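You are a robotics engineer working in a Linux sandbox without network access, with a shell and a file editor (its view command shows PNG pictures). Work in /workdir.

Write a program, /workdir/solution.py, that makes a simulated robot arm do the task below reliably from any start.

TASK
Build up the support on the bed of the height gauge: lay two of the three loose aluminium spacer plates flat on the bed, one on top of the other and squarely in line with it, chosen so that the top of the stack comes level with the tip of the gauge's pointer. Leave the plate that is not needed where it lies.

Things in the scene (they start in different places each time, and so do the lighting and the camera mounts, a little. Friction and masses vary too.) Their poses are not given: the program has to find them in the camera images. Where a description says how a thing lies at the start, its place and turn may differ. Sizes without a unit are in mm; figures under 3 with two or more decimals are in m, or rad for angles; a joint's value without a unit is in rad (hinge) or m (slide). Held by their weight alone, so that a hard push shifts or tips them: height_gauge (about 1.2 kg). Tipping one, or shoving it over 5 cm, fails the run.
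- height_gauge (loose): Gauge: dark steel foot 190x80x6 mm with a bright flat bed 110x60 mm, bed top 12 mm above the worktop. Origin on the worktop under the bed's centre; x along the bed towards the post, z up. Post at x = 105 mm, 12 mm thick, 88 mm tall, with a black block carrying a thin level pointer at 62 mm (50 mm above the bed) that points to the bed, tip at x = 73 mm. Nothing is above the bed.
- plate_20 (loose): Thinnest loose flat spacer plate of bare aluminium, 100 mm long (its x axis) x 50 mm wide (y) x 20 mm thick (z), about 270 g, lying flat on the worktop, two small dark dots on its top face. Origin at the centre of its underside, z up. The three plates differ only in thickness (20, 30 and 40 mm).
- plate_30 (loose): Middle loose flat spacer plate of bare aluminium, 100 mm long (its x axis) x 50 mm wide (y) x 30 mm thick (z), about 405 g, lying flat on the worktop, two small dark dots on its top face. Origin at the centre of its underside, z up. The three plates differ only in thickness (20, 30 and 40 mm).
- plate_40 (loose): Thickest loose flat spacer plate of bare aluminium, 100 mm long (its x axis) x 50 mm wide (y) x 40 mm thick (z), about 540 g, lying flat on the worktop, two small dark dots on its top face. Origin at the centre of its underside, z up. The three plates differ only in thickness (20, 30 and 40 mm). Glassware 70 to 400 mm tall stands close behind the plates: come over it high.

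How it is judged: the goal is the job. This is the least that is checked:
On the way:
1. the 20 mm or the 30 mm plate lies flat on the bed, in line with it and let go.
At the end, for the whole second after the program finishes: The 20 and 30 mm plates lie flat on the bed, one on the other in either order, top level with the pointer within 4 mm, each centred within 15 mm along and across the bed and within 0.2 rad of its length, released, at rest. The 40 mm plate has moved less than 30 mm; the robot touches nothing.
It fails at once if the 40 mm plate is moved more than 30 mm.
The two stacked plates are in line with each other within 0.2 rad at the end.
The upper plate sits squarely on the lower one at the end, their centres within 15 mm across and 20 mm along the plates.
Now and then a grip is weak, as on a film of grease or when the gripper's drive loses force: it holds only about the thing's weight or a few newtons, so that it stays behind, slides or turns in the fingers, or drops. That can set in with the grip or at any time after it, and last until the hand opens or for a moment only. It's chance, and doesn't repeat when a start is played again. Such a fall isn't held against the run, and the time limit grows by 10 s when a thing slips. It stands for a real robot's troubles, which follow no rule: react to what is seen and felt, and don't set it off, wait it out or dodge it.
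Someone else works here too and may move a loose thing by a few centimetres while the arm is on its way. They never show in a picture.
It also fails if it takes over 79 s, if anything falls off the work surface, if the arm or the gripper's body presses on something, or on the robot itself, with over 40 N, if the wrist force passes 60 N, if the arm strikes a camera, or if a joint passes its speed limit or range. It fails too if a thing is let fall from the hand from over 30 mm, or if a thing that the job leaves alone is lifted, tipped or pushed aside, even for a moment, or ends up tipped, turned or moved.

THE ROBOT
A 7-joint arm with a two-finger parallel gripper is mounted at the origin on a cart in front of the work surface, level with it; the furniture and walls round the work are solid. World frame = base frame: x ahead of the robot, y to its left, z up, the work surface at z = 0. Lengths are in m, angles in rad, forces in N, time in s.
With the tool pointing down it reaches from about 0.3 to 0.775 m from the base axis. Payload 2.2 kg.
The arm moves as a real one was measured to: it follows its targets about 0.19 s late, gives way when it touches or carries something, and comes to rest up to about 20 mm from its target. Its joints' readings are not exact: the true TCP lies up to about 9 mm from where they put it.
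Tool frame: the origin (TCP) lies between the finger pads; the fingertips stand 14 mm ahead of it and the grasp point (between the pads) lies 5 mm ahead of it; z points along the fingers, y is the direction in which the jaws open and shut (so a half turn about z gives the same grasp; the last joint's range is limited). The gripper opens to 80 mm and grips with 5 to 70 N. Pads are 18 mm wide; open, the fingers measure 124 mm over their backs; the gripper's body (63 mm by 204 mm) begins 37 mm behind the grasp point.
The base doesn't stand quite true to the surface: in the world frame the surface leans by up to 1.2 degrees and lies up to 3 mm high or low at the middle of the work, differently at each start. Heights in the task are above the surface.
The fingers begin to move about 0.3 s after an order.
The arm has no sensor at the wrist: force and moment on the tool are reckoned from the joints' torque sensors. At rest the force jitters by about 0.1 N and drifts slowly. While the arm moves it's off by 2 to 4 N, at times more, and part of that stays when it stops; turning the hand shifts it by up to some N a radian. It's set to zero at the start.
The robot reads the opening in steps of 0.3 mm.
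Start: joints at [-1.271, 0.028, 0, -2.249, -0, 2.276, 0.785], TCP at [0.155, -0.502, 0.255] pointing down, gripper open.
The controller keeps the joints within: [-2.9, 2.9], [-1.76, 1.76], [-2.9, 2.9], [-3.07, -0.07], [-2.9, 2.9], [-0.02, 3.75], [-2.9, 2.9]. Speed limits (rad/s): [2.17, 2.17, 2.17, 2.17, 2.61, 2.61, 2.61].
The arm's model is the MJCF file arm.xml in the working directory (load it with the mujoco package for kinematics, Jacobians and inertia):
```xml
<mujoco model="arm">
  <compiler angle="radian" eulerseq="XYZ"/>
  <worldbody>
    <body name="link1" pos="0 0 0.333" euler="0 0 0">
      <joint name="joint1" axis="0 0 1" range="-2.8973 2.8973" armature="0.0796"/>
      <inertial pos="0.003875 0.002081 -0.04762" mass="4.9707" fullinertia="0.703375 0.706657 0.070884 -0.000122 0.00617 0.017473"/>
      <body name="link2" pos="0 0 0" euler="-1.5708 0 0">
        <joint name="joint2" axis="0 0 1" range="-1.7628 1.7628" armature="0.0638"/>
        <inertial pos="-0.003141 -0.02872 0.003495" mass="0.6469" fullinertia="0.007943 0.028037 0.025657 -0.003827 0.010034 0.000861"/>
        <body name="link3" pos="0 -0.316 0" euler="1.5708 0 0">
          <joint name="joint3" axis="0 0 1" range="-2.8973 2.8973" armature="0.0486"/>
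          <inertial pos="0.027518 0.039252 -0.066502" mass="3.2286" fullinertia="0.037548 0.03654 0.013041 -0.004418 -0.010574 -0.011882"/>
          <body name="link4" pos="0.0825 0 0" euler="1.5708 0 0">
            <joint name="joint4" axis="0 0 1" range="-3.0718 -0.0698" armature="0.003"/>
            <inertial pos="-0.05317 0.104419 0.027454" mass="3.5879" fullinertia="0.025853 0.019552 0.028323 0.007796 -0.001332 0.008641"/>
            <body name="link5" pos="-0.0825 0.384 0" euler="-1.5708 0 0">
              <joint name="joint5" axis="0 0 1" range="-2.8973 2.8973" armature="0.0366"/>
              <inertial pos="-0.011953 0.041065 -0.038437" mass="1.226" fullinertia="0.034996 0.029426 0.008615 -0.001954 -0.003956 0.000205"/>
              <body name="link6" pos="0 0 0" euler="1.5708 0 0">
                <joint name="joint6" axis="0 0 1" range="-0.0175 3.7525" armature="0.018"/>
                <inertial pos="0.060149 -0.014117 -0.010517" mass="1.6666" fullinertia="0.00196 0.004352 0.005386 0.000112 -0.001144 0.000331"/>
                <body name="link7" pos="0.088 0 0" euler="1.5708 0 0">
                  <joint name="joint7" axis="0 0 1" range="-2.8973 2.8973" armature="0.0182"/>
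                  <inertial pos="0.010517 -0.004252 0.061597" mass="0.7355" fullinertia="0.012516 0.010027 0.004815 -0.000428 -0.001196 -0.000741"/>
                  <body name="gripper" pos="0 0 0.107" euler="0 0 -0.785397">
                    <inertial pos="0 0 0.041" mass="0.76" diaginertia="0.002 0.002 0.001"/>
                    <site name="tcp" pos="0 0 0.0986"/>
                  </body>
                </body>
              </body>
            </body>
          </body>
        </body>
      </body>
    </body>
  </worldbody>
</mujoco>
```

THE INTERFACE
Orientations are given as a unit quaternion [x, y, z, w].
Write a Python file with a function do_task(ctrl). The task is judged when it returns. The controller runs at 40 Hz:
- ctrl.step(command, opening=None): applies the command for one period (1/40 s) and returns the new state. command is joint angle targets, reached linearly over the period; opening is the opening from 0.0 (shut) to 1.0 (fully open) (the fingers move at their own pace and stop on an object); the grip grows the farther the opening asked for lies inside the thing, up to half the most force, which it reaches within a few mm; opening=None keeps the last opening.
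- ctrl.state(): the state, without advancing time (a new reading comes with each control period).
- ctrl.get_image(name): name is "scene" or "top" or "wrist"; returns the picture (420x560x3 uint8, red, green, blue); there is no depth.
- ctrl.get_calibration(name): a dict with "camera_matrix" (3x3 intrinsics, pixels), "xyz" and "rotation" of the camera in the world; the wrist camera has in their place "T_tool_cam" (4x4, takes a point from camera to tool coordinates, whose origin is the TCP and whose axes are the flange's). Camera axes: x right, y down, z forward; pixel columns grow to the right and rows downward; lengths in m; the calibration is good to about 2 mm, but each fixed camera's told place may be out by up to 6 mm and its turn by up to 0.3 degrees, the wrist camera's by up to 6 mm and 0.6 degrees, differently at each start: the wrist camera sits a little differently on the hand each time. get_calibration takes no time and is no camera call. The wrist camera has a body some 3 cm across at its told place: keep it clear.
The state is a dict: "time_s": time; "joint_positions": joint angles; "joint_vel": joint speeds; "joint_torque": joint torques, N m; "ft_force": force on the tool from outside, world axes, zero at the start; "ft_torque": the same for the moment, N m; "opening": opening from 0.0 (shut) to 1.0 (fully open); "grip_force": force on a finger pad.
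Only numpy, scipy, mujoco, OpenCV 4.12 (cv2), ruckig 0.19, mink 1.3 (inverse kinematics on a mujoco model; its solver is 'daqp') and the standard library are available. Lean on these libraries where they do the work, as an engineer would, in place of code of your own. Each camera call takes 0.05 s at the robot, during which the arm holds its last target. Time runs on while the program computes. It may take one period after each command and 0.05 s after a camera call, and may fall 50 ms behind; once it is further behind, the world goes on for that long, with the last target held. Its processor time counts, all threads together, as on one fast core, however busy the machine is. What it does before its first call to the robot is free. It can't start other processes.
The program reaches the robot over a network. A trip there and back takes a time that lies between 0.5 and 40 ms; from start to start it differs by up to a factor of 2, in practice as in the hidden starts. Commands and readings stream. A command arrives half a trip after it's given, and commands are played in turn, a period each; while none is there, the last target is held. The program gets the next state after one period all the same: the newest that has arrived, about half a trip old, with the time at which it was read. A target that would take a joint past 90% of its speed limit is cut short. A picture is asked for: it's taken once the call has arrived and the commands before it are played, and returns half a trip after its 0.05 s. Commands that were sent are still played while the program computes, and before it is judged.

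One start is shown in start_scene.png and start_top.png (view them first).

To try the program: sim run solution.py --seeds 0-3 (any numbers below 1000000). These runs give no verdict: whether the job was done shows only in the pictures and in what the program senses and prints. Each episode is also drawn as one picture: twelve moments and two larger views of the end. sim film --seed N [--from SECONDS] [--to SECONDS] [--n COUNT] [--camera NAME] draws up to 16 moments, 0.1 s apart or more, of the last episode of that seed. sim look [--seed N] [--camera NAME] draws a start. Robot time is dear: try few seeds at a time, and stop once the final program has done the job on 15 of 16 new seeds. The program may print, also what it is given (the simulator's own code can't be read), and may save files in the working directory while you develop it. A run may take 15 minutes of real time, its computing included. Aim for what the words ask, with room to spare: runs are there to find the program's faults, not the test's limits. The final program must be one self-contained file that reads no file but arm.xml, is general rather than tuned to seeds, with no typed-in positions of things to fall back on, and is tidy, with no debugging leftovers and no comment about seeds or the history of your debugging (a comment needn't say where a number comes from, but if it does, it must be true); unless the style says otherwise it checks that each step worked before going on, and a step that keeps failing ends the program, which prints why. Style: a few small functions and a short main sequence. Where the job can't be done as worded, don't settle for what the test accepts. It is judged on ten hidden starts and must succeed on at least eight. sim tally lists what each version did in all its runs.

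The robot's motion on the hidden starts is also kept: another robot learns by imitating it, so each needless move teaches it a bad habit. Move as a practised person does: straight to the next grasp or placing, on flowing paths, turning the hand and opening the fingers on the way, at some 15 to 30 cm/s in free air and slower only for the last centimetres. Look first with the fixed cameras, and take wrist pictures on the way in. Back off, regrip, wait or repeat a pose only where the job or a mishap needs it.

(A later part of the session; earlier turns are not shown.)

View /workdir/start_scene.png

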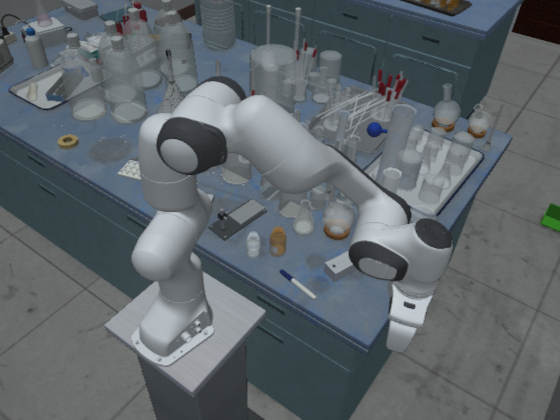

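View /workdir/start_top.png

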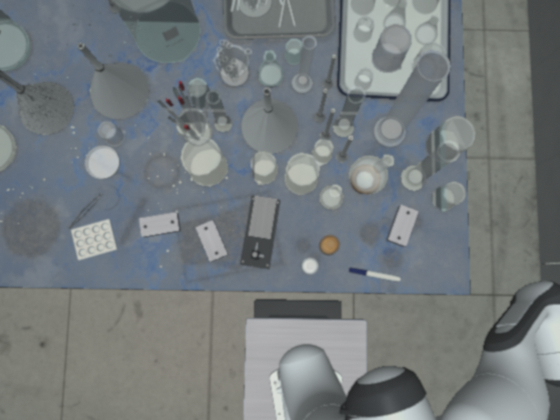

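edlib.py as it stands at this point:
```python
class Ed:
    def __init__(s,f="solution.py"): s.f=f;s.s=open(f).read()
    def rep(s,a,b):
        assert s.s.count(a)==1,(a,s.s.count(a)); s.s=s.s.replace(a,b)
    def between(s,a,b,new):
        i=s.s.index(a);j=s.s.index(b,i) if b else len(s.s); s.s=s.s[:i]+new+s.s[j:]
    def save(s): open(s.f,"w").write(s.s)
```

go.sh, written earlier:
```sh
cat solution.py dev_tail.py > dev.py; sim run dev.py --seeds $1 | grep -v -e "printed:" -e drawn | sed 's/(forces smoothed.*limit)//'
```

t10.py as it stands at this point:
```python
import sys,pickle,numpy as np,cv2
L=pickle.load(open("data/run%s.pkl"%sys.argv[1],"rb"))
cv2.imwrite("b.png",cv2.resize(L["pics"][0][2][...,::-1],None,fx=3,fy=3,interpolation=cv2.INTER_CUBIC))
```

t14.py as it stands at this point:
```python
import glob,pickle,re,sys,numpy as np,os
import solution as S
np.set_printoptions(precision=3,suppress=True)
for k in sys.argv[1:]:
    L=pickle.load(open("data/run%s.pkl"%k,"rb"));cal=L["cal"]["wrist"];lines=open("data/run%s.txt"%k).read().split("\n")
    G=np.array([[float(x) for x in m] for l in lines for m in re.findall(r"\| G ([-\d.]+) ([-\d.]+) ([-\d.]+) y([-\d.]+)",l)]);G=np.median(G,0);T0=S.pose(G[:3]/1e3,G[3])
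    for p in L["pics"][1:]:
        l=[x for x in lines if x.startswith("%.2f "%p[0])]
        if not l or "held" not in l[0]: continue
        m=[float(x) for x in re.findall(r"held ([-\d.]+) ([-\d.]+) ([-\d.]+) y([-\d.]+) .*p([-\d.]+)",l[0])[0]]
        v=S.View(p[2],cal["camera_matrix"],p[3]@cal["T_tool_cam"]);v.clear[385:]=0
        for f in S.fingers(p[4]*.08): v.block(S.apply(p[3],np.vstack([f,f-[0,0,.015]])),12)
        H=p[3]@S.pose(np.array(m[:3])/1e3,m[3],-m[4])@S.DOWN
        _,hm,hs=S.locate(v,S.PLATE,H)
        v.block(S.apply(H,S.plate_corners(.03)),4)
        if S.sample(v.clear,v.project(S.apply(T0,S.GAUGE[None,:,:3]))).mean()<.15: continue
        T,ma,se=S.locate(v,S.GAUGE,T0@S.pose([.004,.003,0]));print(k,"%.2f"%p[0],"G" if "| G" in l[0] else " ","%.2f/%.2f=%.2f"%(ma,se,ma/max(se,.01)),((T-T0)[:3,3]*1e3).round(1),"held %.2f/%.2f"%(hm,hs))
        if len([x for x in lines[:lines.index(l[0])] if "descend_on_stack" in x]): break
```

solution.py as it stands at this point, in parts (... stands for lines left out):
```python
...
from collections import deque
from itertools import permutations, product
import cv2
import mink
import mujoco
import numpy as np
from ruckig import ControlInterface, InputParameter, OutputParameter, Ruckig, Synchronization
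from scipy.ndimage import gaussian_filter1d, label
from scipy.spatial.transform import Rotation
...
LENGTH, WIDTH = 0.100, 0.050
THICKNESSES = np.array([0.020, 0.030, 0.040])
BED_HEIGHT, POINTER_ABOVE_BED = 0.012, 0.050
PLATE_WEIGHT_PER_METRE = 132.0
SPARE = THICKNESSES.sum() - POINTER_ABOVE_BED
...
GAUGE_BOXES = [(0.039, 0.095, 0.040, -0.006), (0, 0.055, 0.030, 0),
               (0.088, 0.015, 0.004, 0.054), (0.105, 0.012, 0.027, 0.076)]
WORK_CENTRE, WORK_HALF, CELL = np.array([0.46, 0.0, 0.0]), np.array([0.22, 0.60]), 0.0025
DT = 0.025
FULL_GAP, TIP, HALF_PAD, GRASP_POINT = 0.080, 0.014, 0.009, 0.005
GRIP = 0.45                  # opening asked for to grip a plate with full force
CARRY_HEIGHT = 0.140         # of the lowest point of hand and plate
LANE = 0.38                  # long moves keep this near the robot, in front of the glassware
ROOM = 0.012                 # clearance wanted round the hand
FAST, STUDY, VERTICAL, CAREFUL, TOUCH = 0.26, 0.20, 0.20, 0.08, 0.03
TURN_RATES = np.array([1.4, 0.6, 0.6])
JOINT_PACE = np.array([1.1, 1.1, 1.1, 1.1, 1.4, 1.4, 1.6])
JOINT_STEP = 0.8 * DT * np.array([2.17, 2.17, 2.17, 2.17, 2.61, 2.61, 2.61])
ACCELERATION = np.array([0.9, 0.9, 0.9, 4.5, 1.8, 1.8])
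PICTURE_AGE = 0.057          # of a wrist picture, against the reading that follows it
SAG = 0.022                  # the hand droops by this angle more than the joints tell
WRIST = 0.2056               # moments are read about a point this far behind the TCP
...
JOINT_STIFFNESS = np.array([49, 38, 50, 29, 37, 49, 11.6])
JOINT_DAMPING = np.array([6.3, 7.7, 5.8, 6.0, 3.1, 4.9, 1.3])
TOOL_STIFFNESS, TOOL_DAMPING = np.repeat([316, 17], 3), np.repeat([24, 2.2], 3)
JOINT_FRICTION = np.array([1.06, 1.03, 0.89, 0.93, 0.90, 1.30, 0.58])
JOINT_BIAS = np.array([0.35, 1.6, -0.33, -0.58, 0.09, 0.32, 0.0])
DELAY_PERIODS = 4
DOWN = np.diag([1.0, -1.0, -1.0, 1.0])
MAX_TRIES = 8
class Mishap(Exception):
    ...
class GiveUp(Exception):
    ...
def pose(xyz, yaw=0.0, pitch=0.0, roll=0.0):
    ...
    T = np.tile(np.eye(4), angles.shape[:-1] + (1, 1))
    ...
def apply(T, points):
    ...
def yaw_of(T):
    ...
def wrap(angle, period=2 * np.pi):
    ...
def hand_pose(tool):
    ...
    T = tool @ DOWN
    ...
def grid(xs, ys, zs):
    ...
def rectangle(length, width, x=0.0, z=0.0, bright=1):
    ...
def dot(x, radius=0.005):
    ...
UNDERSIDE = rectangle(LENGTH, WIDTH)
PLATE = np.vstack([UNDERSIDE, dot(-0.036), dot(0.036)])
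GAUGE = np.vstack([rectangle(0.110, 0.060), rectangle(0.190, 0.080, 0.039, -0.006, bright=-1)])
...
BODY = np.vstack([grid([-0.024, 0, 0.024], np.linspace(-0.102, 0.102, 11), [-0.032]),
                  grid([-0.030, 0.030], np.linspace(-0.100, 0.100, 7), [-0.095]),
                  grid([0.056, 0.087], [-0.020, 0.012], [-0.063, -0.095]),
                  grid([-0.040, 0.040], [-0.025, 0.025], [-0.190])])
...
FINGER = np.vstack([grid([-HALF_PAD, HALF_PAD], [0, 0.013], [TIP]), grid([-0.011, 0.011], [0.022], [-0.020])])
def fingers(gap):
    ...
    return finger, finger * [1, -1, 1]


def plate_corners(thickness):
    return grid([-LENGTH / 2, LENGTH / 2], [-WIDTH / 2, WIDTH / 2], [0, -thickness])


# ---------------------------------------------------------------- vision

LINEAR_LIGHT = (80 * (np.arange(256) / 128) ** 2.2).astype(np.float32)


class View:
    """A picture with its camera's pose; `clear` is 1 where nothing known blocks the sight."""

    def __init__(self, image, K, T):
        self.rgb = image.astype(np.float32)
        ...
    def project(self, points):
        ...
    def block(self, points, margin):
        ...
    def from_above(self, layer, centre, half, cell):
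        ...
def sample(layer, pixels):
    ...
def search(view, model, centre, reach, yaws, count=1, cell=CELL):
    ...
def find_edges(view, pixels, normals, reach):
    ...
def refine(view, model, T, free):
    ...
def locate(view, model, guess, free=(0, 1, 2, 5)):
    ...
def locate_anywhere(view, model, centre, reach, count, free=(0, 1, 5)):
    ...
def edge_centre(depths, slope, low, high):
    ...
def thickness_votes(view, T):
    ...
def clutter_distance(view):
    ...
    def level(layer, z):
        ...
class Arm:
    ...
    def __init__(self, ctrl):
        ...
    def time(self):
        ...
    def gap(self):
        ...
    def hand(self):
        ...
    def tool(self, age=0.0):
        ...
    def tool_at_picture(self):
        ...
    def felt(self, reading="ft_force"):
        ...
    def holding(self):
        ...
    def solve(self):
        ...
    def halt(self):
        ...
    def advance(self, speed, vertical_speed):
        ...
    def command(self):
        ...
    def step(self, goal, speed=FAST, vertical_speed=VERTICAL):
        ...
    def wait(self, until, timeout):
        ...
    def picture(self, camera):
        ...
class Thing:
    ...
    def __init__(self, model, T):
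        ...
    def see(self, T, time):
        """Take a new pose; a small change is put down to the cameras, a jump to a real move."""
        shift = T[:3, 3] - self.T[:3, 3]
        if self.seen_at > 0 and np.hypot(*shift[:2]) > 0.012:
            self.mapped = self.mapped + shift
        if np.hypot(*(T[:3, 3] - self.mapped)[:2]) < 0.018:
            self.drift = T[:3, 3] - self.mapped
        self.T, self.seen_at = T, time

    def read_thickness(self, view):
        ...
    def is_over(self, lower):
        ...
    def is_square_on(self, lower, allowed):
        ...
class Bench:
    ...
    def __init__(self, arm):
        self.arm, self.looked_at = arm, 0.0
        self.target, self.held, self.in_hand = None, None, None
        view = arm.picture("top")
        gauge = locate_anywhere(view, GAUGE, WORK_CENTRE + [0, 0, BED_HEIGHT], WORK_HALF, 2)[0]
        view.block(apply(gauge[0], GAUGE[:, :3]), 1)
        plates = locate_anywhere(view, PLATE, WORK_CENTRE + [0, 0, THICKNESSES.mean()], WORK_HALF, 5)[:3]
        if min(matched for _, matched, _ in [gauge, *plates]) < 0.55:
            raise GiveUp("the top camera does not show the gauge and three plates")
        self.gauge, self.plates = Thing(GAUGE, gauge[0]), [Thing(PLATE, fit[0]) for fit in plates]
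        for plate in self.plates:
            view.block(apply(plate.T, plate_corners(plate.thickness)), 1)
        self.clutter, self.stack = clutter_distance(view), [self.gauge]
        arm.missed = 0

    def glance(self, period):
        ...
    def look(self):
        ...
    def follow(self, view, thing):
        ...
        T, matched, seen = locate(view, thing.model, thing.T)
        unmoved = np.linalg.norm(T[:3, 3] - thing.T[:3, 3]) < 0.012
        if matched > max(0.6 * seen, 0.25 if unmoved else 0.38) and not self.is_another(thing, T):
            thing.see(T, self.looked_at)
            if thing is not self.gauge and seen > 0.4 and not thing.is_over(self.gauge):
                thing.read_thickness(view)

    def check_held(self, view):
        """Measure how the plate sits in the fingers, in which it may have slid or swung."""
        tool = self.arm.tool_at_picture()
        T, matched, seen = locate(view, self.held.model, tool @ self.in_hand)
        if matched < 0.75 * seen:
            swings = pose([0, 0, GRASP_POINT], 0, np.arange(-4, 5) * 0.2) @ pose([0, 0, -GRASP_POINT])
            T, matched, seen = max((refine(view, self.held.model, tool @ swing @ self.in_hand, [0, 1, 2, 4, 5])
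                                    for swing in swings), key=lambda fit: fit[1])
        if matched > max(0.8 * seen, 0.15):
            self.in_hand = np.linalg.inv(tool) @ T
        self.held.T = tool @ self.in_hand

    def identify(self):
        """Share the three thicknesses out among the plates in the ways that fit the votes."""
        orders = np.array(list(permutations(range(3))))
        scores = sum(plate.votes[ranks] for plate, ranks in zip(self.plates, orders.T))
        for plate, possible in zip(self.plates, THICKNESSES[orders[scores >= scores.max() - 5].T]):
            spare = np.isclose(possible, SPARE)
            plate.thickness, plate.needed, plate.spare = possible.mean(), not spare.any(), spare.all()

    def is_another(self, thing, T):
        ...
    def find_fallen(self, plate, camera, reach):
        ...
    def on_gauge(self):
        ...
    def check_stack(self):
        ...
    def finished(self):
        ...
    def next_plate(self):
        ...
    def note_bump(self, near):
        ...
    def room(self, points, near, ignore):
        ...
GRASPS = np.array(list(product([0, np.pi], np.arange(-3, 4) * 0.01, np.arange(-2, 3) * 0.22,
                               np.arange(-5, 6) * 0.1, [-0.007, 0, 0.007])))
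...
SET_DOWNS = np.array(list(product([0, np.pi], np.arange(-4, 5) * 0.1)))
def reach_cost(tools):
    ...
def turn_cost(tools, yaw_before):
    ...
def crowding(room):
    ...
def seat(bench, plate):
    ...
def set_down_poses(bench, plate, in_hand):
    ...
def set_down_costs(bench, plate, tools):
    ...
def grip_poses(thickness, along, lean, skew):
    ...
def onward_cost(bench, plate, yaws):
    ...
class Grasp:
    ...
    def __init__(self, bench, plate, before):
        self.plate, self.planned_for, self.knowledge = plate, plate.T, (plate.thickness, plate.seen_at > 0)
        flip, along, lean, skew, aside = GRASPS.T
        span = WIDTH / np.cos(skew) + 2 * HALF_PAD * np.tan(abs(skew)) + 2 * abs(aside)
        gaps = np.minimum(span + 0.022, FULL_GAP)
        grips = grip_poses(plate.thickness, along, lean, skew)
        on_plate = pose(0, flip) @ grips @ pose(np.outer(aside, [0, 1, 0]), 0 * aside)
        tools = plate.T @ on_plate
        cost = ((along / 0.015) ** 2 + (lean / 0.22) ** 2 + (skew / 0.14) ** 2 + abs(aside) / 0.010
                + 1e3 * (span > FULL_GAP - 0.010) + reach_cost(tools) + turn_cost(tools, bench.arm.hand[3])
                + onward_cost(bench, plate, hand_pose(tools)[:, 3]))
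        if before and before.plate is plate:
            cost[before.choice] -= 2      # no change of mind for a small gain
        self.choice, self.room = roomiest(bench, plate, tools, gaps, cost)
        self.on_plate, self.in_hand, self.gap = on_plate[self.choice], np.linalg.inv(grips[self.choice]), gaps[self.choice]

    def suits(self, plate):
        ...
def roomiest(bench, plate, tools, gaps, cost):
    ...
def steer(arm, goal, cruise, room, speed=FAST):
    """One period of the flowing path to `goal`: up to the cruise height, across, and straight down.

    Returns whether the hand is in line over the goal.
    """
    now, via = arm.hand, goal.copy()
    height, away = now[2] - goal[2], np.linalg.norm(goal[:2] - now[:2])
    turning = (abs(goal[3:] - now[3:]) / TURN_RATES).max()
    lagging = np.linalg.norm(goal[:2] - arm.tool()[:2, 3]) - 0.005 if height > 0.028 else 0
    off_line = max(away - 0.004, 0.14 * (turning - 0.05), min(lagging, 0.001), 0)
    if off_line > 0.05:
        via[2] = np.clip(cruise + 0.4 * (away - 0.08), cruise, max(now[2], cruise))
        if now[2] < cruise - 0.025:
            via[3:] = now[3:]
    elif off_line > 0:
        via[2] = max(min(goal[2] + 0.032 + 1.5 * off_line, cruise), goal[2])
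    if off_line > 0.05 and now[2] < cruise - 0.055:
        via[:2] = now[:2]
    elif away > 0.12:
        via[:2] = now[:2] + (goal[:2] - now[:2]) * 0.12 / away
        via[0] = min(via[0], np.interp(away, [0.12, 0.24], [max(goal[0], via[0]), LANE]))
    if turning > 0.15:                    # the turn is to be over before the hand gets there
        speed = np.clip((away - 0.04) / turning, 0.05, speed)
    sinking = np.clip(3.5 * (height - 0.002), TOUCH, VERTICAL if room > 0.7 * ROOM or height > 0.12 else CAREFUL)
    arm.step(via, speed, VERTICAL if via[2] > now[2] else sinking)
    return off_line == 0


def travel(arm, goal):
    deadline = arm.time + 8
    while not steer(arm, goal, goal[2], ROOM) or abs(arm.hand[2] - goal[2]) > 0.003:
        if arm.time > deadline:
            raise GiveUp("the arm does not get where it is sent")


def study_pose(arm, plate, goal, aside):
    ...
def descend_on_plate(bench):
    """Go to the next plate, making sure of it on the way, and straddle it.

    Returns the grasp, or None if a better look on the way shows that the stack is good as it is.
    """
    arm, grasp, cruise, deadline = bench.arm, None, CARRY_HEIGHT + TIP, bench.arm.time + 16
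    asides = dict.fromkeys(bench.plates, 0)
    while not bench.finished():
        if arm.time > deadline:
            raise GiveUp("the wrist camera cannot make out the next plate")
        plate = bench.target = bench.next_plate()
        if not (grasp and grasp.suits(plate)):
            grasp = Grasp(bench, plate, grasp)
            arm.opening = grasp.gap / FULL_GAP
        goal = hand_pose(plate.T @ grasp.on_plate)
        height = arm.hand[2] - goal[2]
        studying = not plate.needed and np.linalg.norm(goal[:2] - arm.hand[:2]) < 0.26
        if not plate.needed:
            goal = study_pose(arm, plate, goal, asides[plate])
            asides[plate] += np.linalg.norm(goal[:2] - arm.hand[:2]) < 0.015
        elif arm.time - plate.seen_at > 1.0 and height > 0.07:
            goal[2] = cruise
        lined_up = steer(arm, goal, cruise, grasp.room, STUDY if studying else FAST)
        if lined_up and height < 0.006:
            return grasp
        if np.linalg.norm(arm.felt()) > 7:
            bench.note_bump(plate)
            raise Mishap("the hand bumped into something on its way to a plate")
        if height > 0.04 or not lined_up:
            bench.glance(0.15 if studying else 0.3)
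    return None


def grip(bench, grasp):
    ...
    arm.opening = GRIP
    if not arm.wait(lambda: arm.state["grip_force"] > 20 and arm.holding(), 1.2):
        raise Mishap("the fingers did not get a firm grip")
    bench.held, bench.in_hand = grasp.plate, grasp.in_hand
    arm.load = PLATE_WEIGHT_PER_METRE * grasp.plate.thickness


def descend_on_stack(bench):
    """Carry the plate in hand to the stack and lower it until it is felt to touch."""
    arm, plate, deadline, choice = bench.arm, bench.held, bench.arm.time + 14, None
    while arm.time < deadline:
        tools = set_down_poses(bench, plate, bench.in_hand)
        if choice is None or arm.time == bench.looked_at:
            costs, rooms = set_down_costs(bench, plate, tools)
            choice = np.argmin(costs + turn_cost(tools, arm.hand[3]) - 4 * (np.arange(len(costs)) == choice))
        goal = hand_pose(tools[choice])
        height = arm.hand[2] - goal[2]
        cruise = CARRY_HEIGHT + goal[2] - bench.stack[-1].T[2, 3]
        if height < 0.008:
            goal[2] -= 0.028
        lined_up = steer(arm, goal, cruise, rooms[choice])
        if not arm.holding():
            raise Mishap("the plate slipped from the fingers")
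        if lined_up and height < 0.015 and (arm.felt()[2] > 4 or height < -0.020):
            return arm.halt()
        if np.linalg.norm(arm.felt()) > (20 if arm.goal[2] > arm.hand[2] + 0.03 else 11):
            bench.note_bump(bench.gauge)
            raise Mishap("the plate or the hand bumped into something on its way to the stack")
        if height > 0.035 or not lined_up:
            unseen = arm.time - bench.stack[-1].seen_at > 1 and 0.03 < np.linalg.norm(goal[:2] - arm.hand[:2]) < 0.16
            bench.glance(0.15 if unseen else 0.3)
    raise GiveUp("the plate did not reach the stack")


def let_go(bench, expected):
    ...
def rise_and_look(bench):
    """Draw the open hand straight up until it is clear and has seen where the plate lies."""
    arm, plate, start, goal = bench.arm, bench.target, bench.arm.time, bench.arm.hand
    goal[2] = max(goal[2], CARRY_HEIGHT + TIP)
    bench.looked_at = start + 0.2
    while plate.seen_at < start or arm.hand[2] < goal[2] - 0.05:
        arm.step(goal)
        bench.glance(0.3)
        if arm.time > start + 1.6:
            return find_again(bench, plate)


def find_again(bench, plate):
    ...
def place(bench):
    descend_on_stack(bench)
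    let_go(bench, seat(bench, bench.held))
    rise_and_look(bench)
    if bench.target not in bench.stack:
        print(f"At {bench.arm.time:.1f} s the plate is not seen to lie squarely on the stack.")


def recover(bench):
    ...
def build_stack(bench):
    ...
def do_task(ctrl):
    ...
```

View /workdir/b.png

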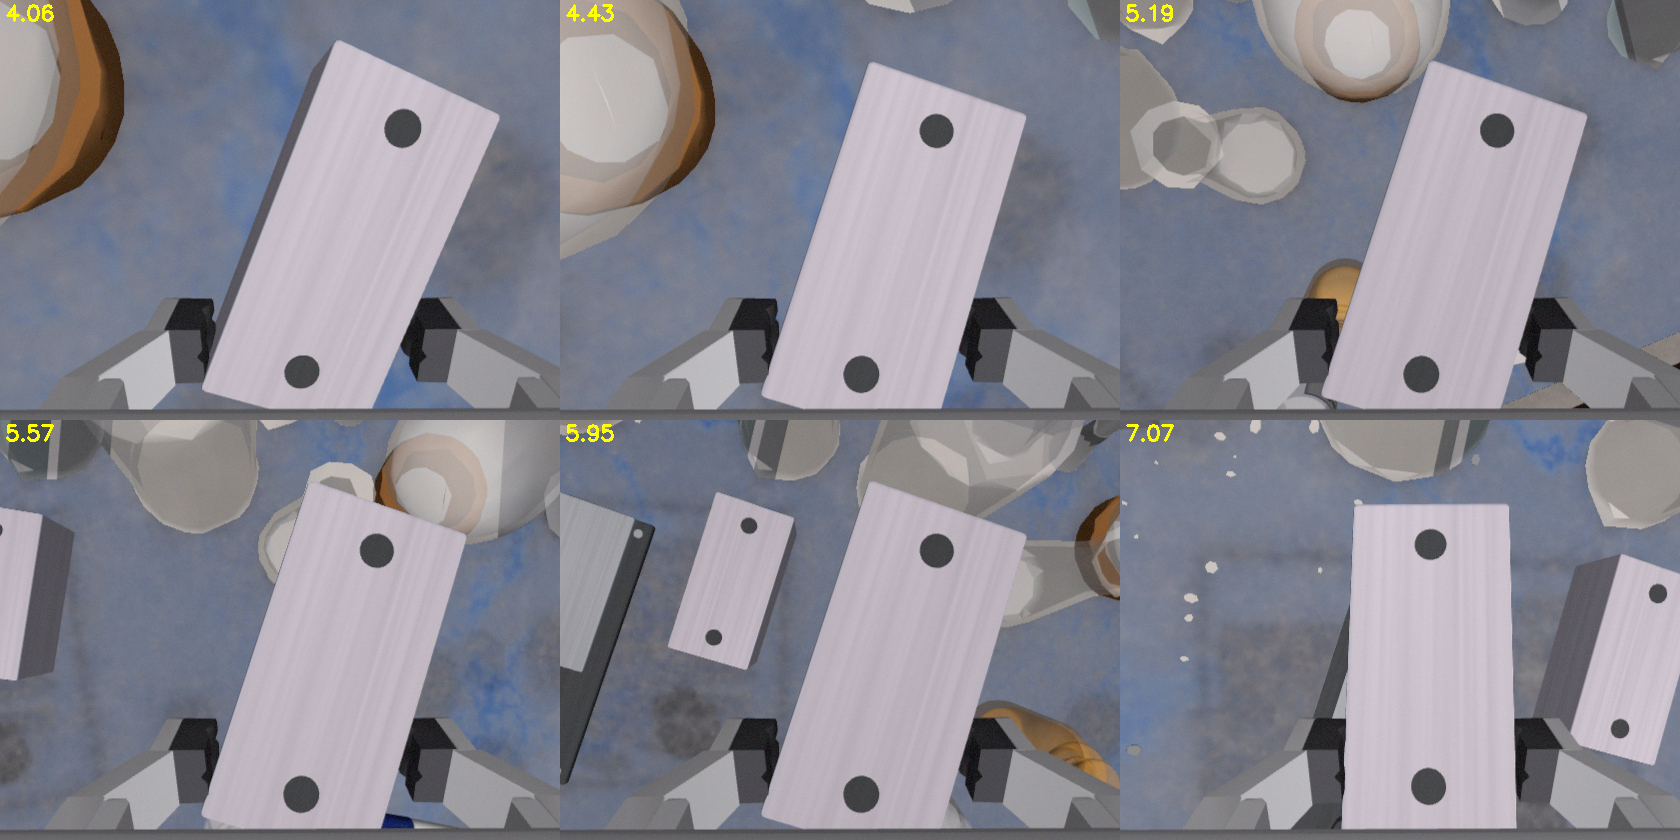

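```bash
cd /workdir && python - <<'E'
from edlib import Ed
e=Ed()
e.between("    def check_held","    def identify",'''    def check_held(self, view):
        """Measure how the plate sits in the fingers, in which it may have slid, swung or come square."""
        tool, model = self.arm.tool_at_picture(), self.held.model
        T, matched, seen = refine(view, model, tool @ self.in_hand, [0, 1, 2, 5])
        if matched < 0.8 * seen:
            square = pose(0, -wrap(yaw_of(self.in_hand), np.pi)) @ self.in_hand
            swings = pose([0, 0, GRASP_POINT], 0, np.arange(-3, 6) * 0.2 * np.sign(square[0, 3])) @ pose([0, 0, -GRASP_POINT])
            guesses = [tool @ self.in_hand, *(tool @ pose([0, 0, slide]) @ swing @ square for swing in swings[::-1] for slide in (0, 0.008))]
            T = max((refine(view, model, guess, [0, 1, 2, 4, 5]) for guess in guesses), key=lambda fit: fit[1])[0]
            T, matched, seen = refine(view, model, T, [0, 1, 2, 3, 4, 5])
        if matched > max(0.8 * seen, 0.15):
            self.in_hand = np.linalg.inv(tool) @ T
        self.held.T, self.gap_seen = tool @ self.in_hand, self.arm.gap

''')
e.save()
E
cat > t16.py <<'E'
import glob,pickle,re,sys,numpy as np,time,types
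import solution as S
np.set_printoptions(precision=3,suppress=True)
rng=np.random.default_rng(0);R=[]
def run(p,cal,H):
    v=S.View(p[2],cal["camera_matrix"],p[3]@cal["T_tool_cam"]);v.clear[385:]=0
    for f in S.fingers(p[4]*.08): v.block(S.apply(p[3],np.vstack([f,f-[0,0,.015]])),12)
    b=types.SimpleNamespace(arm=types.SimpleNamespace(tool_at_picture=lambda:p[3],gap=.05),held=types.SimpleNamespace(model=S.PLATE),in_hand=H)
    t=time.process_time();S.Bench.check_held(b,v);return b.in_hand,time.process_time()-t
for k in sys.argv[1:]:
    L=pickle.load(open("data/run%s.pkl"%k,"rb"));cal=L["cal"]["wrist"];lines=open("data/run%s.txt"%k).read().split("\n")
    for p in L["pics"][1:]:
        l=[x for x in lines if x.startswith("%.2f "%p[0])]
        if not l or "held" not in l[0]: continue
        m=[float(x) for x in re.findall(r"held ([-\d.]+) ([-\d.]+) ([-\d.]+) y([-\d.]+) .*p([-\d.]+)",l[0])[0]]
        H=S.pose(np.array(m[:3])/1e3,m[3],-m[4])@S.DOWN
        H1,dt=run(p,cal,H);d=np.linalg.inv(H)@H1
        if np.abs(d-np.eye(4)).max()>.012 or abs(d[:3,3]).max()>.002 or dt>.02: print(k,"%.2f"%p[0],m,H1[:3,3]*1e3,"y%.2f p%.2f r%.2f"%(S.yaw_of(H1),np.arcsin(H1[2,0]),H1[2,1]),"%.0fms"%(dt*1e3))
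        if abs(m[3])<.03:
          for mode in range(4):
            sw=rng.uniform(.1,.7)*(np.sign(m[0]) or 1)*(mode in(1,3));sl=rng.uniform(.002,.01)*(mode in (0,3));sx=rng.uniform(-.005,.005)*(mode in (0,3))
            P=S.pose([sx,0,-sl])@S.pose([0,0,.005],rng.uniform(-.4,.4)*(mode==2),sw)@S.pose([0,0,-.005])@H
            H2,dt=run(p,cal,P);d=np.linalg.inv(H1)@H2;R.append((mode,abs(d[:3,3]).max()<.003 and abs(d[:3,:3]-np.eye(3)).max()<.05,H2 is P,dt))
R=np.array(R,float)
for m in range(4): print(m,(R[:,0]==m).sum(),R[R[:,0]==m,1:].mean(0))
E
OMP_NUM_THREADS=1 python t16.py 239395 268108 277943 236268 250840 289868 268364
```

```text
239395 6.33 [26.1, 11.7, 11.1, 0.33, 0.352] [27.331  3.668 17.035] y0.02 p0.49 r0.04 169ms
239395 6.70 [26.1, 11.7, 11.1, 0.33, 0.352] [27.454  3.652 16.881] y0.02 p0.49 r0.04 169ms
239395 7.07 [26.1, 11.7, 11.1, 0.33, 0.352] [27.414  3.639 16.994] y0.02 p0.49 r0.05 156ms
236268 5.68 [1.1, 1.3, -6.0, 0.0, 0.0] [ 1.1  1.3 -6. ] y0.00 p0.00 r0.00 134ms
0 79 [0.937 0.013 0.021]
1 79 [0.532 0.025 0.123]
2 79 [0.848 0.025 0.082]
3 79 [0.519 0.038 0.113]
```

```bash
cd /workdir && sed -i 's/refine(view, model, T, \[0, 1, 2, 3, 4, 5\])/refine(view, model, T, [0, 1, 2, 4, 5])/' solution.py && sed -i 's/H2 is P,dt))/H2 is P,dt));(R[-1][1] or print("   ",k,mode,"sw %.2f"%sw,"x %.0f"%m[0],(d[:3,3]*1e3).round(),"p %.2f"%d[2,0],"%.0fms"%(dt*1e3)))/' t16.py && OMP_NUM_THREADS=1 python t16.py 268108 277943 250840 | awk 'NR%2' | head -50
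```

```text
    268108 1 sw 0.12 x 12 [ 0. -0. -3.] p 0.12 5ms
    268108 2 sw 0.00 x 12 [ 0. -1. -4.] p -0.00 89ms
    268108 3 sw 0.12 x 11 [ 0. -0. -4.] p 0.12 5ms
    268108 3 sw 0.29 x 12 [ 1.  0. -8.] p 0.29 5ms
    277943 1 sw 0.14 x 2 [ 1. -0. -4.] p 0.14 9ms
    277943 2 sw 0.00 x 2 [-0.  0.  3.] p -0.08 87ms
    277943 1 sw 0.11 x 2 [ 1.  0. -3.] p 0.11 4ms
    277943 3 sw 0.12 x 2 [ 1. -0. -4.] p 0.12 9ms
    277943 1 sw 0.29 x 0 [-0. -0.  2.] p -0.06 165ms
    277943 1 sw 0.15 x 0 [ 1.  0. -5.] p 0.15 8ms
    250840 3 sw -0.62 x -1 [ 7. -0. 21.] p -0.58 10ms
    250840 2 sw -0.00 x -1 [-0. -0.  3.] p -0.07 196ms
    250840 0 sw -0.00 x -1 [-0. -0.  3.] p -0.07 197ms
    250840 3 sw -0.23 x -1 [ 0. -0.  8.] p -0.23 8ms
    250840 2 sw -0.00 x -1 [-0. -0.  3.] p -0.07 176ms
    250840 1 sw -0.53 x -1 [-0.  0.  2.] p -0.06 206ms
    250840 1 sw -0.17 x -1 [ 0. -0.  6.] p -0.17 10ms
    250840 1 sw -0.65 x -1 [-0. -0.  2.] p -0.06 174ms
    250840 1 sw -0.63 x -1 [-0. -0.  3.] p -0.08 182ms
    250840 1 sw -0.68 x -1 [-0. -0.  3.] p -0.09 184ms
    250840 3 sw -0.28 x -1 [-0. -0.  3.] p -0.08 128ms
    250840 3 sw -0.19 x -1 [ 0. -0.  7.] p -0.19 8ms
1 43 [0.581 0.    0.125]
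3 43 [0.581 0.    0.103]
```

```bash
cd /workdir && python - <<'E'
from edlib import Ed
e=Ed()
e.between("    def check_held","    def identify",'''    def check_held(self, view):
        """Measure how the plate sits in the fingers, in which it may have slid, swung or come square."""
        tool, model, with_swing = self.arm.tool_at_picture(), self.held.model, [0, 1, 2, 4, 5]
        unswung = refine(view, model, tool @ self.in_hand, [0, 1, 2, 5])
        T, matched, seen = refine(view, model, unswung[0], with_swing)
        if matched < 0.8 * seen:
            fits = [refine(view, model, tool @ guess, with_swing) for guess in slipped_poses(self.in_hand)]
            T, matched, seen = refine(view, model, max(fits, key=lambda fit: fit[1])[0], with_swing)
        elif abs(T[:3, 0] @ unswung[0][:3, 2]) < 0.12:       # too small a swing to tell from noise
            T, matched, seen = unswung
        if matched > max(0.8 * seen, 0.15):
            self.in_hand = np.linalg.inv(tool) @ T
        self.held.T, self.gap_seen = tool @ self.in_hand, self.arm.gap

''')
e.rep('''

# ---------------------------------------------------------------- vision
''','''

def slipped_poses(in_hand):
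    """Where a plate may have got to in the fingers: square with the pads, swung and slid down."""
    square = pose(0, -wrap(yaw_of(in_hand), np.pi)) @ in_hand
    return [pose([0, 0, GRASP_POINT + slide], 0, swing) @ pose([0, 0, -GRASP_POINT]) @ square
            for swing in np.arange(-4, 5) * 0.2 for slide in (0, 0.008)]


# ---------------------------------------------------------------- vision
''')
e.rep("self.target, self.held, self.in_hand = None, None, None","self.target, self.held, self.in_hand, self.gap_seen = None, None, None, 0.0")
e.rep('''        if height > 0.035 or not lined_up:
            unseen''','''        if abs(arm.gap - bench.gap_seen) > 0.001:        # the plate has shifted in the fingers
            bench.glance(0.1)
        elif height > 0.035 or not lined_up:
            unseen''')
e.between("    if off_line > 0.05:\n        via[2]","    return off_line == 0",'''    tight = room < 0.7 * ROOM
    if off_line > (0.015 if tight else 0.05):
        via[2] = np.clip(cruise + 0.4 * (away - 0.08), cruise, max(now[2], cruise))
        if now[2] < cruise - 0.025:
            via[3:] = now[3:]
        if now[2] < cruise - 0.055:
            via[:2] = now[:2]
    elif off_line > 0:
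        via[2] = max(min(goal[2] + 0.032 + (6 if tight else 1.5) * off_line, cruise), goal[2])
    if away > 0.12 and now[2] >= cruise - 0.055:
        via[:2] = now[:2] + (goal[:2] - now[:2]) * 0.12 / away
        via[0] = min(via[0], np.interp(away, [0.12, 0.24], [max(goal[0], via[0]), LANE]))
    if turning > 0.15:                    # the turn is to be over before the hand gets there
        speed = np.clip((away - 0.04) / turning, 0.05, speed)
    sinking = np.clip(3.5 * (height - 0.002), TOUCH, CAREFUL if tight and now[2] < cruise + 0.01 else VERTICAL)
    arm.step(via, speed, VERTICAL if via[2] > now[2] else sinking)
''')
e.rep("abs(aside) / 0.010\n","abs(aside) / 0.010\n                + (along * skew / 0.006) ** 2\n")
e.save()
E
OMP_NUM_THREADS=1 python t16.py 239395 268108 277943 236268 250840 289868 268364 | grep -v "^   "; sed -n '/^def steer/,/^def travel/p' solution.py
```

```text
239395 6.33 [26.1, 11.7, 11.1, 0.33, 0.352] [27.259  3.812 16.909] y0.02 p0.48 r0.01 126ms
239395 6.70 [26.1, 11.7, 11.1, 0.33, 0.352] [27.252  3.804 16.911] y0.02 p0.48 r0.01 99ms
239395 7.07 [26.1, 11.7, 11.1, 0.33, 0.352] [27.405  3.781 16.791] y0.02 p0.49 r0.01 96ms
236268 5.68 [1.1, 1.3, -6.0, 0.0, 0.0] [ 1.1  1.3 -6. ] y0.00 p0.00 r0.00 116ms
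0 79 [0.924 0.063 0.016]
1 79 [0.608 0.063 0.063]
2 79 [0.797 0.089 0.052]
3 79 [0.62  0.025 0.066]
def steer(arm, goal, cruise, room, speed=FAST):
    """One period of the flowing path to `goal`: up to the cruise height, across, and straight down.

    Returns whether the hand is in line over the goal.
    """
    now, via = arm.hand, goal.copy()
    height, away = now[2] - goal[2], np.linalg.norm(goal[:2] - now[:2])
    turning = (abs(goal[3:] - now[3:]) / TURN_RATES).max()
    lagging = np.linalg.norm(goal[:2] - arm.tool()[:2, 3]) - 0.005 if height > 0.028 else 0
    off_line = max(away - 0.004, 0.14 * (turning - 0.05), min(lagging, 0.001), 0)
    tight = room < 0.7 * ROOM
    if off_line > (0.015 if tight else 0.05):
        via[2] = np.clip(cruise + 0.4 * (away - 0.08), cruise, max(now[2], cruise))
        if now[2] < cruise - 0.025:
            via[3:] = now[3:]
        if now[2] < cruise - 0.055:
            via[:2] = now[:2]
    elif off_line > 0:
        via[2] = max(min(goal[2] + 0.032 + (6 if tight else 1.5) * off_line, cruise), goal[2])
    if away > 0.12 and now[2] >= cruise - 0.055:
        via[:2] = now[:2] + (goal[:2] - now[:2]) * 0.12 / away
        via[0] = min(via[0], np.interp(away, [0.12, 0.24], [max(goal[0], via[0]), LANE]))
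    if turning > 0.15:                    # the turn is to be over before the hand gets there
        speed = np.clip((away - 0.04) / turning, 0.05, speed)
    sinking = np.clip(3.5 * (height - 0.002), TOUCH, CAREFUL if tight and now[2] < cruise + 0.01 else VERTICAL)
    arm.step(via, speed, VERTICAL if via[2] > now[2] else sinking)
    return off_line == 0


def travel(arm, goal):
```

```bash
cd /workdir && python - <<'E'
from edlib import Ed
e=Ed()
e.rep("room < 0.7 * ROOM","room < 0.6 * ROOM")
e.rep('''    bench.looked_at = start + 0.2
''','''    bench.looked_at, deadline = start + 0.2, start + 1.0 + (goal[2] - arm.hand[2]) / VERTICAL
''')
e.rep("if arm.time > start + 1.6:","if arm.time > deadline:")
e.save()
E
for k in 236268 250840 212974; do grep -B4 -A5 -m1 "descend_on_stack" data/run$k.txt | cut -c1-190; echo; done; python pl.py 250840 6 9
```

View /workdir/a.png

```text
10.41 z164 | held 0.5 1.4 -5.7 y0.01  p-0.000
10.64 z164 | G 391.6 170.8 13.1 y-3.08 | held 0.5 1.4 -5.6 y0.01  p-0.000
10.99 z164 | G 389.4 170.3 12.0 y-3.09 | held 0.5 1.4 -5.7 y0.01  p-0.000
11.34 z117 | G 388.7 172.0 15.4 y-3.10 | c 411.8 284.7 19.8 y2.25 [3.9 0.4 0. ] | held 0.5 1.5 -5.7 y0.01  p-0.000
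== descend_on_stack done 12.17 [ 0.3882  0.1735  0.0382  0.051   0.0005 -0.0009] [ 0.3882  0.1735  0.0382  0.051   0.0005 -0.0009] [-6.9 -3.1 27.7] 0.6185590062111801 34.814881682395935
13.18 z106 | G 385.6 172.6 14.3 y-3.10 | b 392.2 172.9 44.7 y-3.09 [ 0.  11.9  0. ] | c 411.8 285.6 19.5 y2.25 [7.9 0.4 0. ]
== rise_and_look done 13.18 [ 0.3882  0.1735  0.1059  0.051   0.0005 -0.0009] [ 0.3881  0.1733  0.1035  0.0491  0.0013 -0.0012] [ 0.8  1.1 -0. ] 0.9005962732919254 0.0
13.55 z151 | G 388.0 171.9 14.2 y-3.09 | b 391.2 171.5 43.1 y-3.09 [ 0.  11.9  0. ] | c 410.7 284.4 17.7 y2.25 [7.9 0.4 0. ]
13.93 z154 | G 387.3 173.5 14.2 y-3.09 | b 390.5 173.2 43.7 y-3.08 [ 0.  11.9  0. ] | c 409.0 286.4 18.6 y2.26 [7.9 0.4 0. ]
14.31 z132 | G 386.4 175.2 15.1 y-3.09 | b 389.8 174.7 44.7 y-3.09 [ 0.  11.9  0. ] | c 409.1 287.8 19.7 y2.26 [7.9 0.4 0. ]

5.45 z162 | a 443.7 175.7 32.5 y2.52 [3.8 0.  0. ] | held -0.9 0.8 -8.5 y-0.01  p-0.000
5.78 z162 | G 421.9 343.1 17.8 y3.04 | a 441.0 179.8 32.4 y2.53 [3.8 0.  0. ] | c 354.5 81.4 45.3 y2.85 [0. 0. 0.] | held -0.9 0.7 -7.7 y-0.00  p-0.018
6.16 z162 | G 419.7 344.5 17.8 y3.01 | a 439.0 183.3 32.4 y2.52 [7.8 1.8 0. ] | held -0.9 0.7 -7.8 y-0.00  p-0.018
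6.52 z135 | G 418.4 345.9 18.8 y3.03 | a 440.2 183.5 30.4 y2.52 [11.7  1.8  0. ] | held -0.8 0.7 -7.8 y-0.00  p-0.018
== descend_on_stack done 7.44 [ 0.4198  0.3451  0.0399 -0.1236  0.016  -0.011 ] [ 0.4198  0.3451  0.0399 -0.1236  0.016  -0.011 ] [-11.4  -8.7  49.9] 0.6185590062111801 34.96237099170685
8.45 z108 | G 417.8 346.3 21.3 y3.03 | b 421.4 346.3 51.9 y3.01 [ 1.3 11.6  0. ]
== rise_and_look done 8.45 [ 0.4198  0.3451  0.1075 -0.1236  0.016  -0.011 ] [ 0.4208  0.3453  0.1031 -0.1246  0.0176 -0.0133] [ 2.1  0.4 -1.3] 0.9005962732919254 0.0
8.80 z150 | G 418.2 345.4 18.1 y3.03 | a 443.8 187.0 38.4 y2.53 [11.7  1.8  0. ] | b 421.9 344.3 48.5 y3.01 [ 1.3 11.6  0. ]
9.18 z154 | a 440.1 181.9 28.8 y2.53 [11.7  1.8  0. ] | b 425.1 340.0 61.5 y3.00 [ 1.3 11.6  0. ] | c 352.3 83.9 44.8 y2.83 [0. 0. 0.]
9.56 z113 | a 439.9 182.0 26.0 y2.53 [11.7  1.8  0. ] | c 354.3 84.5 44.4 y2.83 [0. 0. 4.]

6.64 z140 | a 336.3 289.8 16.6 y1.04 [3.8 0.  0. ] | held 0.1 4.7 -8.0 y0.01  p-0.000
7.03 z161 | G 452.0 404.6 17.6 y3.13 | a 334.5 284.6 19.5 y1.04 [3.8 0.  0. ] | held -0.0 4.8 -7.8 y0.01  p-0.000
7.40 z162 | G 449.0 406.0 16.3 y3.11 | held 0.1 4.7 -8.0 y0.01  p-0.000
7.78 z134 | G 448.0 407.6 18.8 y3.10 | held 0.1 4.7 -8.0 y0.01  p-0.000
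== descend_on_stack done 8.68 [ 4.482e-01  4.108e-01  4.320e-02 -3.070e-02 -4.000e-04 -3.800e-03] [ 4.482e-01  4.108e-01  4.320e-02 -3.070e-02 -4.000e-04 -3.800e-03] [-4.5 -2.7  7. ] 0.61855
9.68 z111 | G 447.6 408.5 18.1 y3.11 | c 450.1 406.5 46.8 y3.10 [ 0. 12.  0.]
== rise_and_look done 9.68 [ 4.482e-01  4.108e-01  1.106e-01 -3.070e-02 -4.000e-04 -3.800e-03] [ 0.4495  0.4114  0.1051 -0.0321  0.0006 -0.006 ] [-3.8 -0.2 -2. ] 0.9005962732919254 0.0
10.03 z145 | G 448.4 408.2 17.4 y3.11 | c 451.1 406.3 47.5 y3.10 [ 0. 12.  0.]
10.42 z154 | G 452.0 407.8 17.8 y3.10 | a 333.8 287.3 22.3 y1.03 [7.8 0.  0. ] | c 454.5 406.0 48.5 y3.09 [ 0. 12.  0.]
10.79 z154 | G 453.5 409.1 16.8 y3.10 | a 336.7 288.8 22.3 y1.03 [11.8  0.   0. ] | c 454.8 405.7 55.3 y3.10 [ 0. 12.  0.]
```

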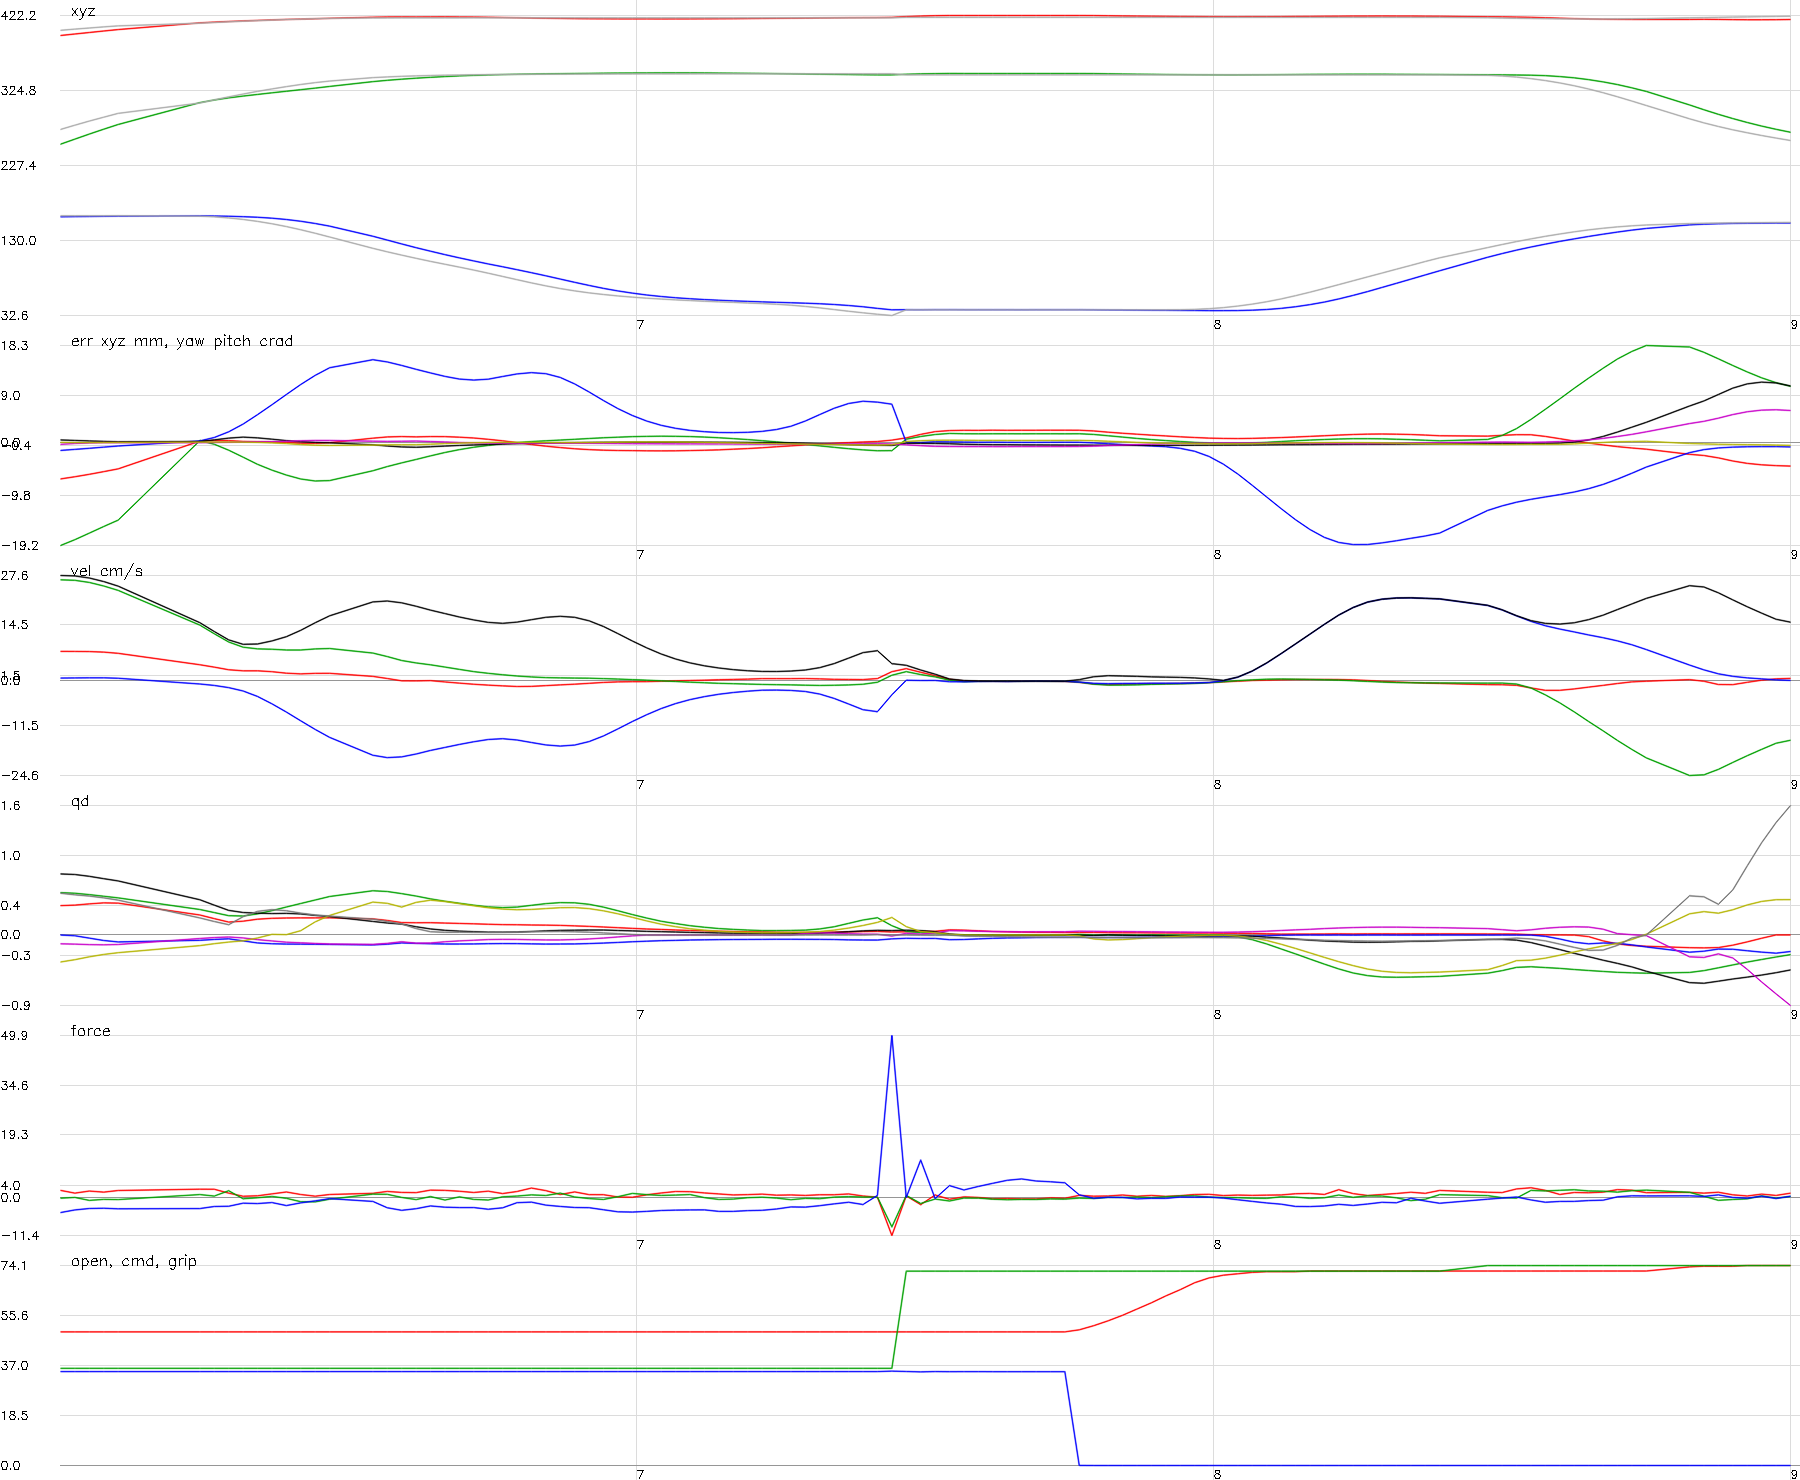

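```bash
cd /workdir && python - <<'E'
from edlib import Ed
e=Ed()
e.rep('''        if height < 0.008:
            goal[2] -= 0.028
''','''        goal[2] = min(goal[2], arm.hand[2] - 0.006)
''')
e.rep('''            self.mapped = self.mapped + shift
''','''            self.mapped = self.mapped + shift
        elif self.seen_at > 0:
            T[2, 3] -= shift[2] / 2       # heights are the noisiest, so they are averaged
''')
e.save()
E
bash go.sh 40-43
```

```text
seed 40: ran (18.15 s, 0.34 s of it while the program computed)
  peaks : {'wrist_N': 12.15, 'joint_speed': 0.79}
      0.1 grasp c t30 [ 0.    0.   -0.22  0.    0.  ] room 12 cpu 40
      1.1 grasp c t30 [ 0.   -0.01 -0.22  0.1   0.  ] room 12 cpu 38
      1.3 grasp c t20 [ 0.   -0.01 -0.22  0.1   0.  ] room 28 cpu 34
      9.6 grasp a t30 [ 0.   -0.01  0.    0.    0.  ] room 12 cpu 78
      10.7 grasp a t30 [ 0.   -0.01  0.    0.    0.  ] room 16 cpu 79
    Done: both plates lie squarely on the bed.
      final: ['30: -4.0 -1.1 51.1 y-0.01', '20: -5.1 0.4 19.9 y-0.02'] [[0.0, 0.0, 0.0], [0.0, 6.3, 26.2], [15.9, 1.2, 0.0]]
      log 262909
seed 41: ran (18.28 s, 0.33 s of it while the program computed)
  peaks : {'wrist_N': 11.48, 'joint_speed': 0.48}; upsets: ['plate_20 was moved 15 mm at 2.3 s']
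      0.1 grasp b t30 [0.    0.    0.    0.    0.007] room 13 cpu 72
      1.0 grasp b t30 [0.    0.    0.    0.    0.007] room 10 cpu 76
      1.2 grasp c t25 [ 0.     0.02   0.    -0.1   -0.007] room -19 cpu 88
      2.6 grasp c t25 [0.   0.01 0.44 0.1  0.  ] room -19 cpu 40
      4.5 grasp c t20 [0.   0.01 0.44 0.   0.  ] room -18 cpu 92
    At 5.0 s the hand bumped into something on its way to a plate.
      5.6 grasp c t20 [ 0.    0.01  0.22 -0.1   0.  ] room -21 cpu 96
    At 7.0 s the hand bumped into something on its way to a plate.
      7.6 grasp c t20 [0.    0.01  0.    0.1   0.007] room -21 cpu 72
    At 8.9 s the hand bumped into something on its way to a plate.
      9.5 grasp c t20 [0.    0.01  0.    0.1   0.007] room -20 cpu 92
    At 10.5 s the hand bumped into something on its way to a plate.
      11.0 grasp c t20 [0.    0.01  0.    0.1   0.007] room -20 cpu 48
    At 12.0 s the hand bumped into something on its way to a plate.
      12.5 grasp c t20 [0.    0.01  0.    0.1   0.007] room -20 cpu 92
    At 13.4 s the hand bumped into something on its way to a plate.
      14.0 grasp c t20 [0.    0.01  0.    0.1   0.007] room -20 cpu 82
    At 14.9 s the hand bumped into something on its way to a plate.
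      15.4 grasp c t20 [0.    0.01  0.    0.1   0.007] room -20 cpu 80
    At 16.4 s the hand bumped into something on its way to a plate.
    Stopping: too many tries went wrong.
      final: [] [[0.0, 0.0, 0.0], [0.0, 1.5, 29.4], [22.9, 0.0, 0.0]]
      log 243603
seed 42: ran (18.18 s, 0.12 s of it while the program computed)
  peaks : {'wrist_N': 6.3, 'joint_speed': 0.75}
      0.1 grasp a t30 [0. 0. 0. 0. 0.] room 28 cpu 52
      0.4 grasp a t30 [0. 0. 0. 0. 0.] room 28 cpu 67
      8.9 grasp c t30 [ 0.     0.01   0.     0.    -0.007] room 7 cpu 86
      9.3 grasp c t20 [ 0.     0.01   0.     0.    -0.007] room 5 cpu 64
    Done: both plates lie squarely on the bed.
      final: ['30: -2.9 0.1 29.1 y-0.01', '20: -1.9 0.5 48.2 y0.00'] [[0.0, 19.8, 0.0], [0.0, 0.0, 0.0], [12.0, 0.0, 0.0]]
      log 242602
seed 43: ran (20.43 s, 0.17 s of it while the program computed)
  peaks : {'wrist_N': 7.78, 'joint_speed': 0.78}
      0.1 grasp b t30 [3.142 0.    0.    0.    0.   ] room 47 cpu 86
      0.7 grasp b t30 [3.142 0.    0.    0.    0.   ] room 45 cpu 72
      8.6 grasp c t20 [ 3.142 -0.01  -0.22   0.1    0.   ] room 12 cpu 48
    At 11.8 s the plate slipped from the fingers.
      13.0 grasp c t20 [ 0.   -0.01  0.    0.1   0.  ] room 10 cpu 36
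    Done: both plates lie squarely on the bed.
      final: ['30: -2.1 1.7 30.4 y-0.00', '20: -1.9 1.4 51.1 y-0.00'] [[0.0, 0.0, 0.0], [0.0, 11.9, 0.0], [11.9, 1.3, 0.0]]
      log 265694
4 run
```

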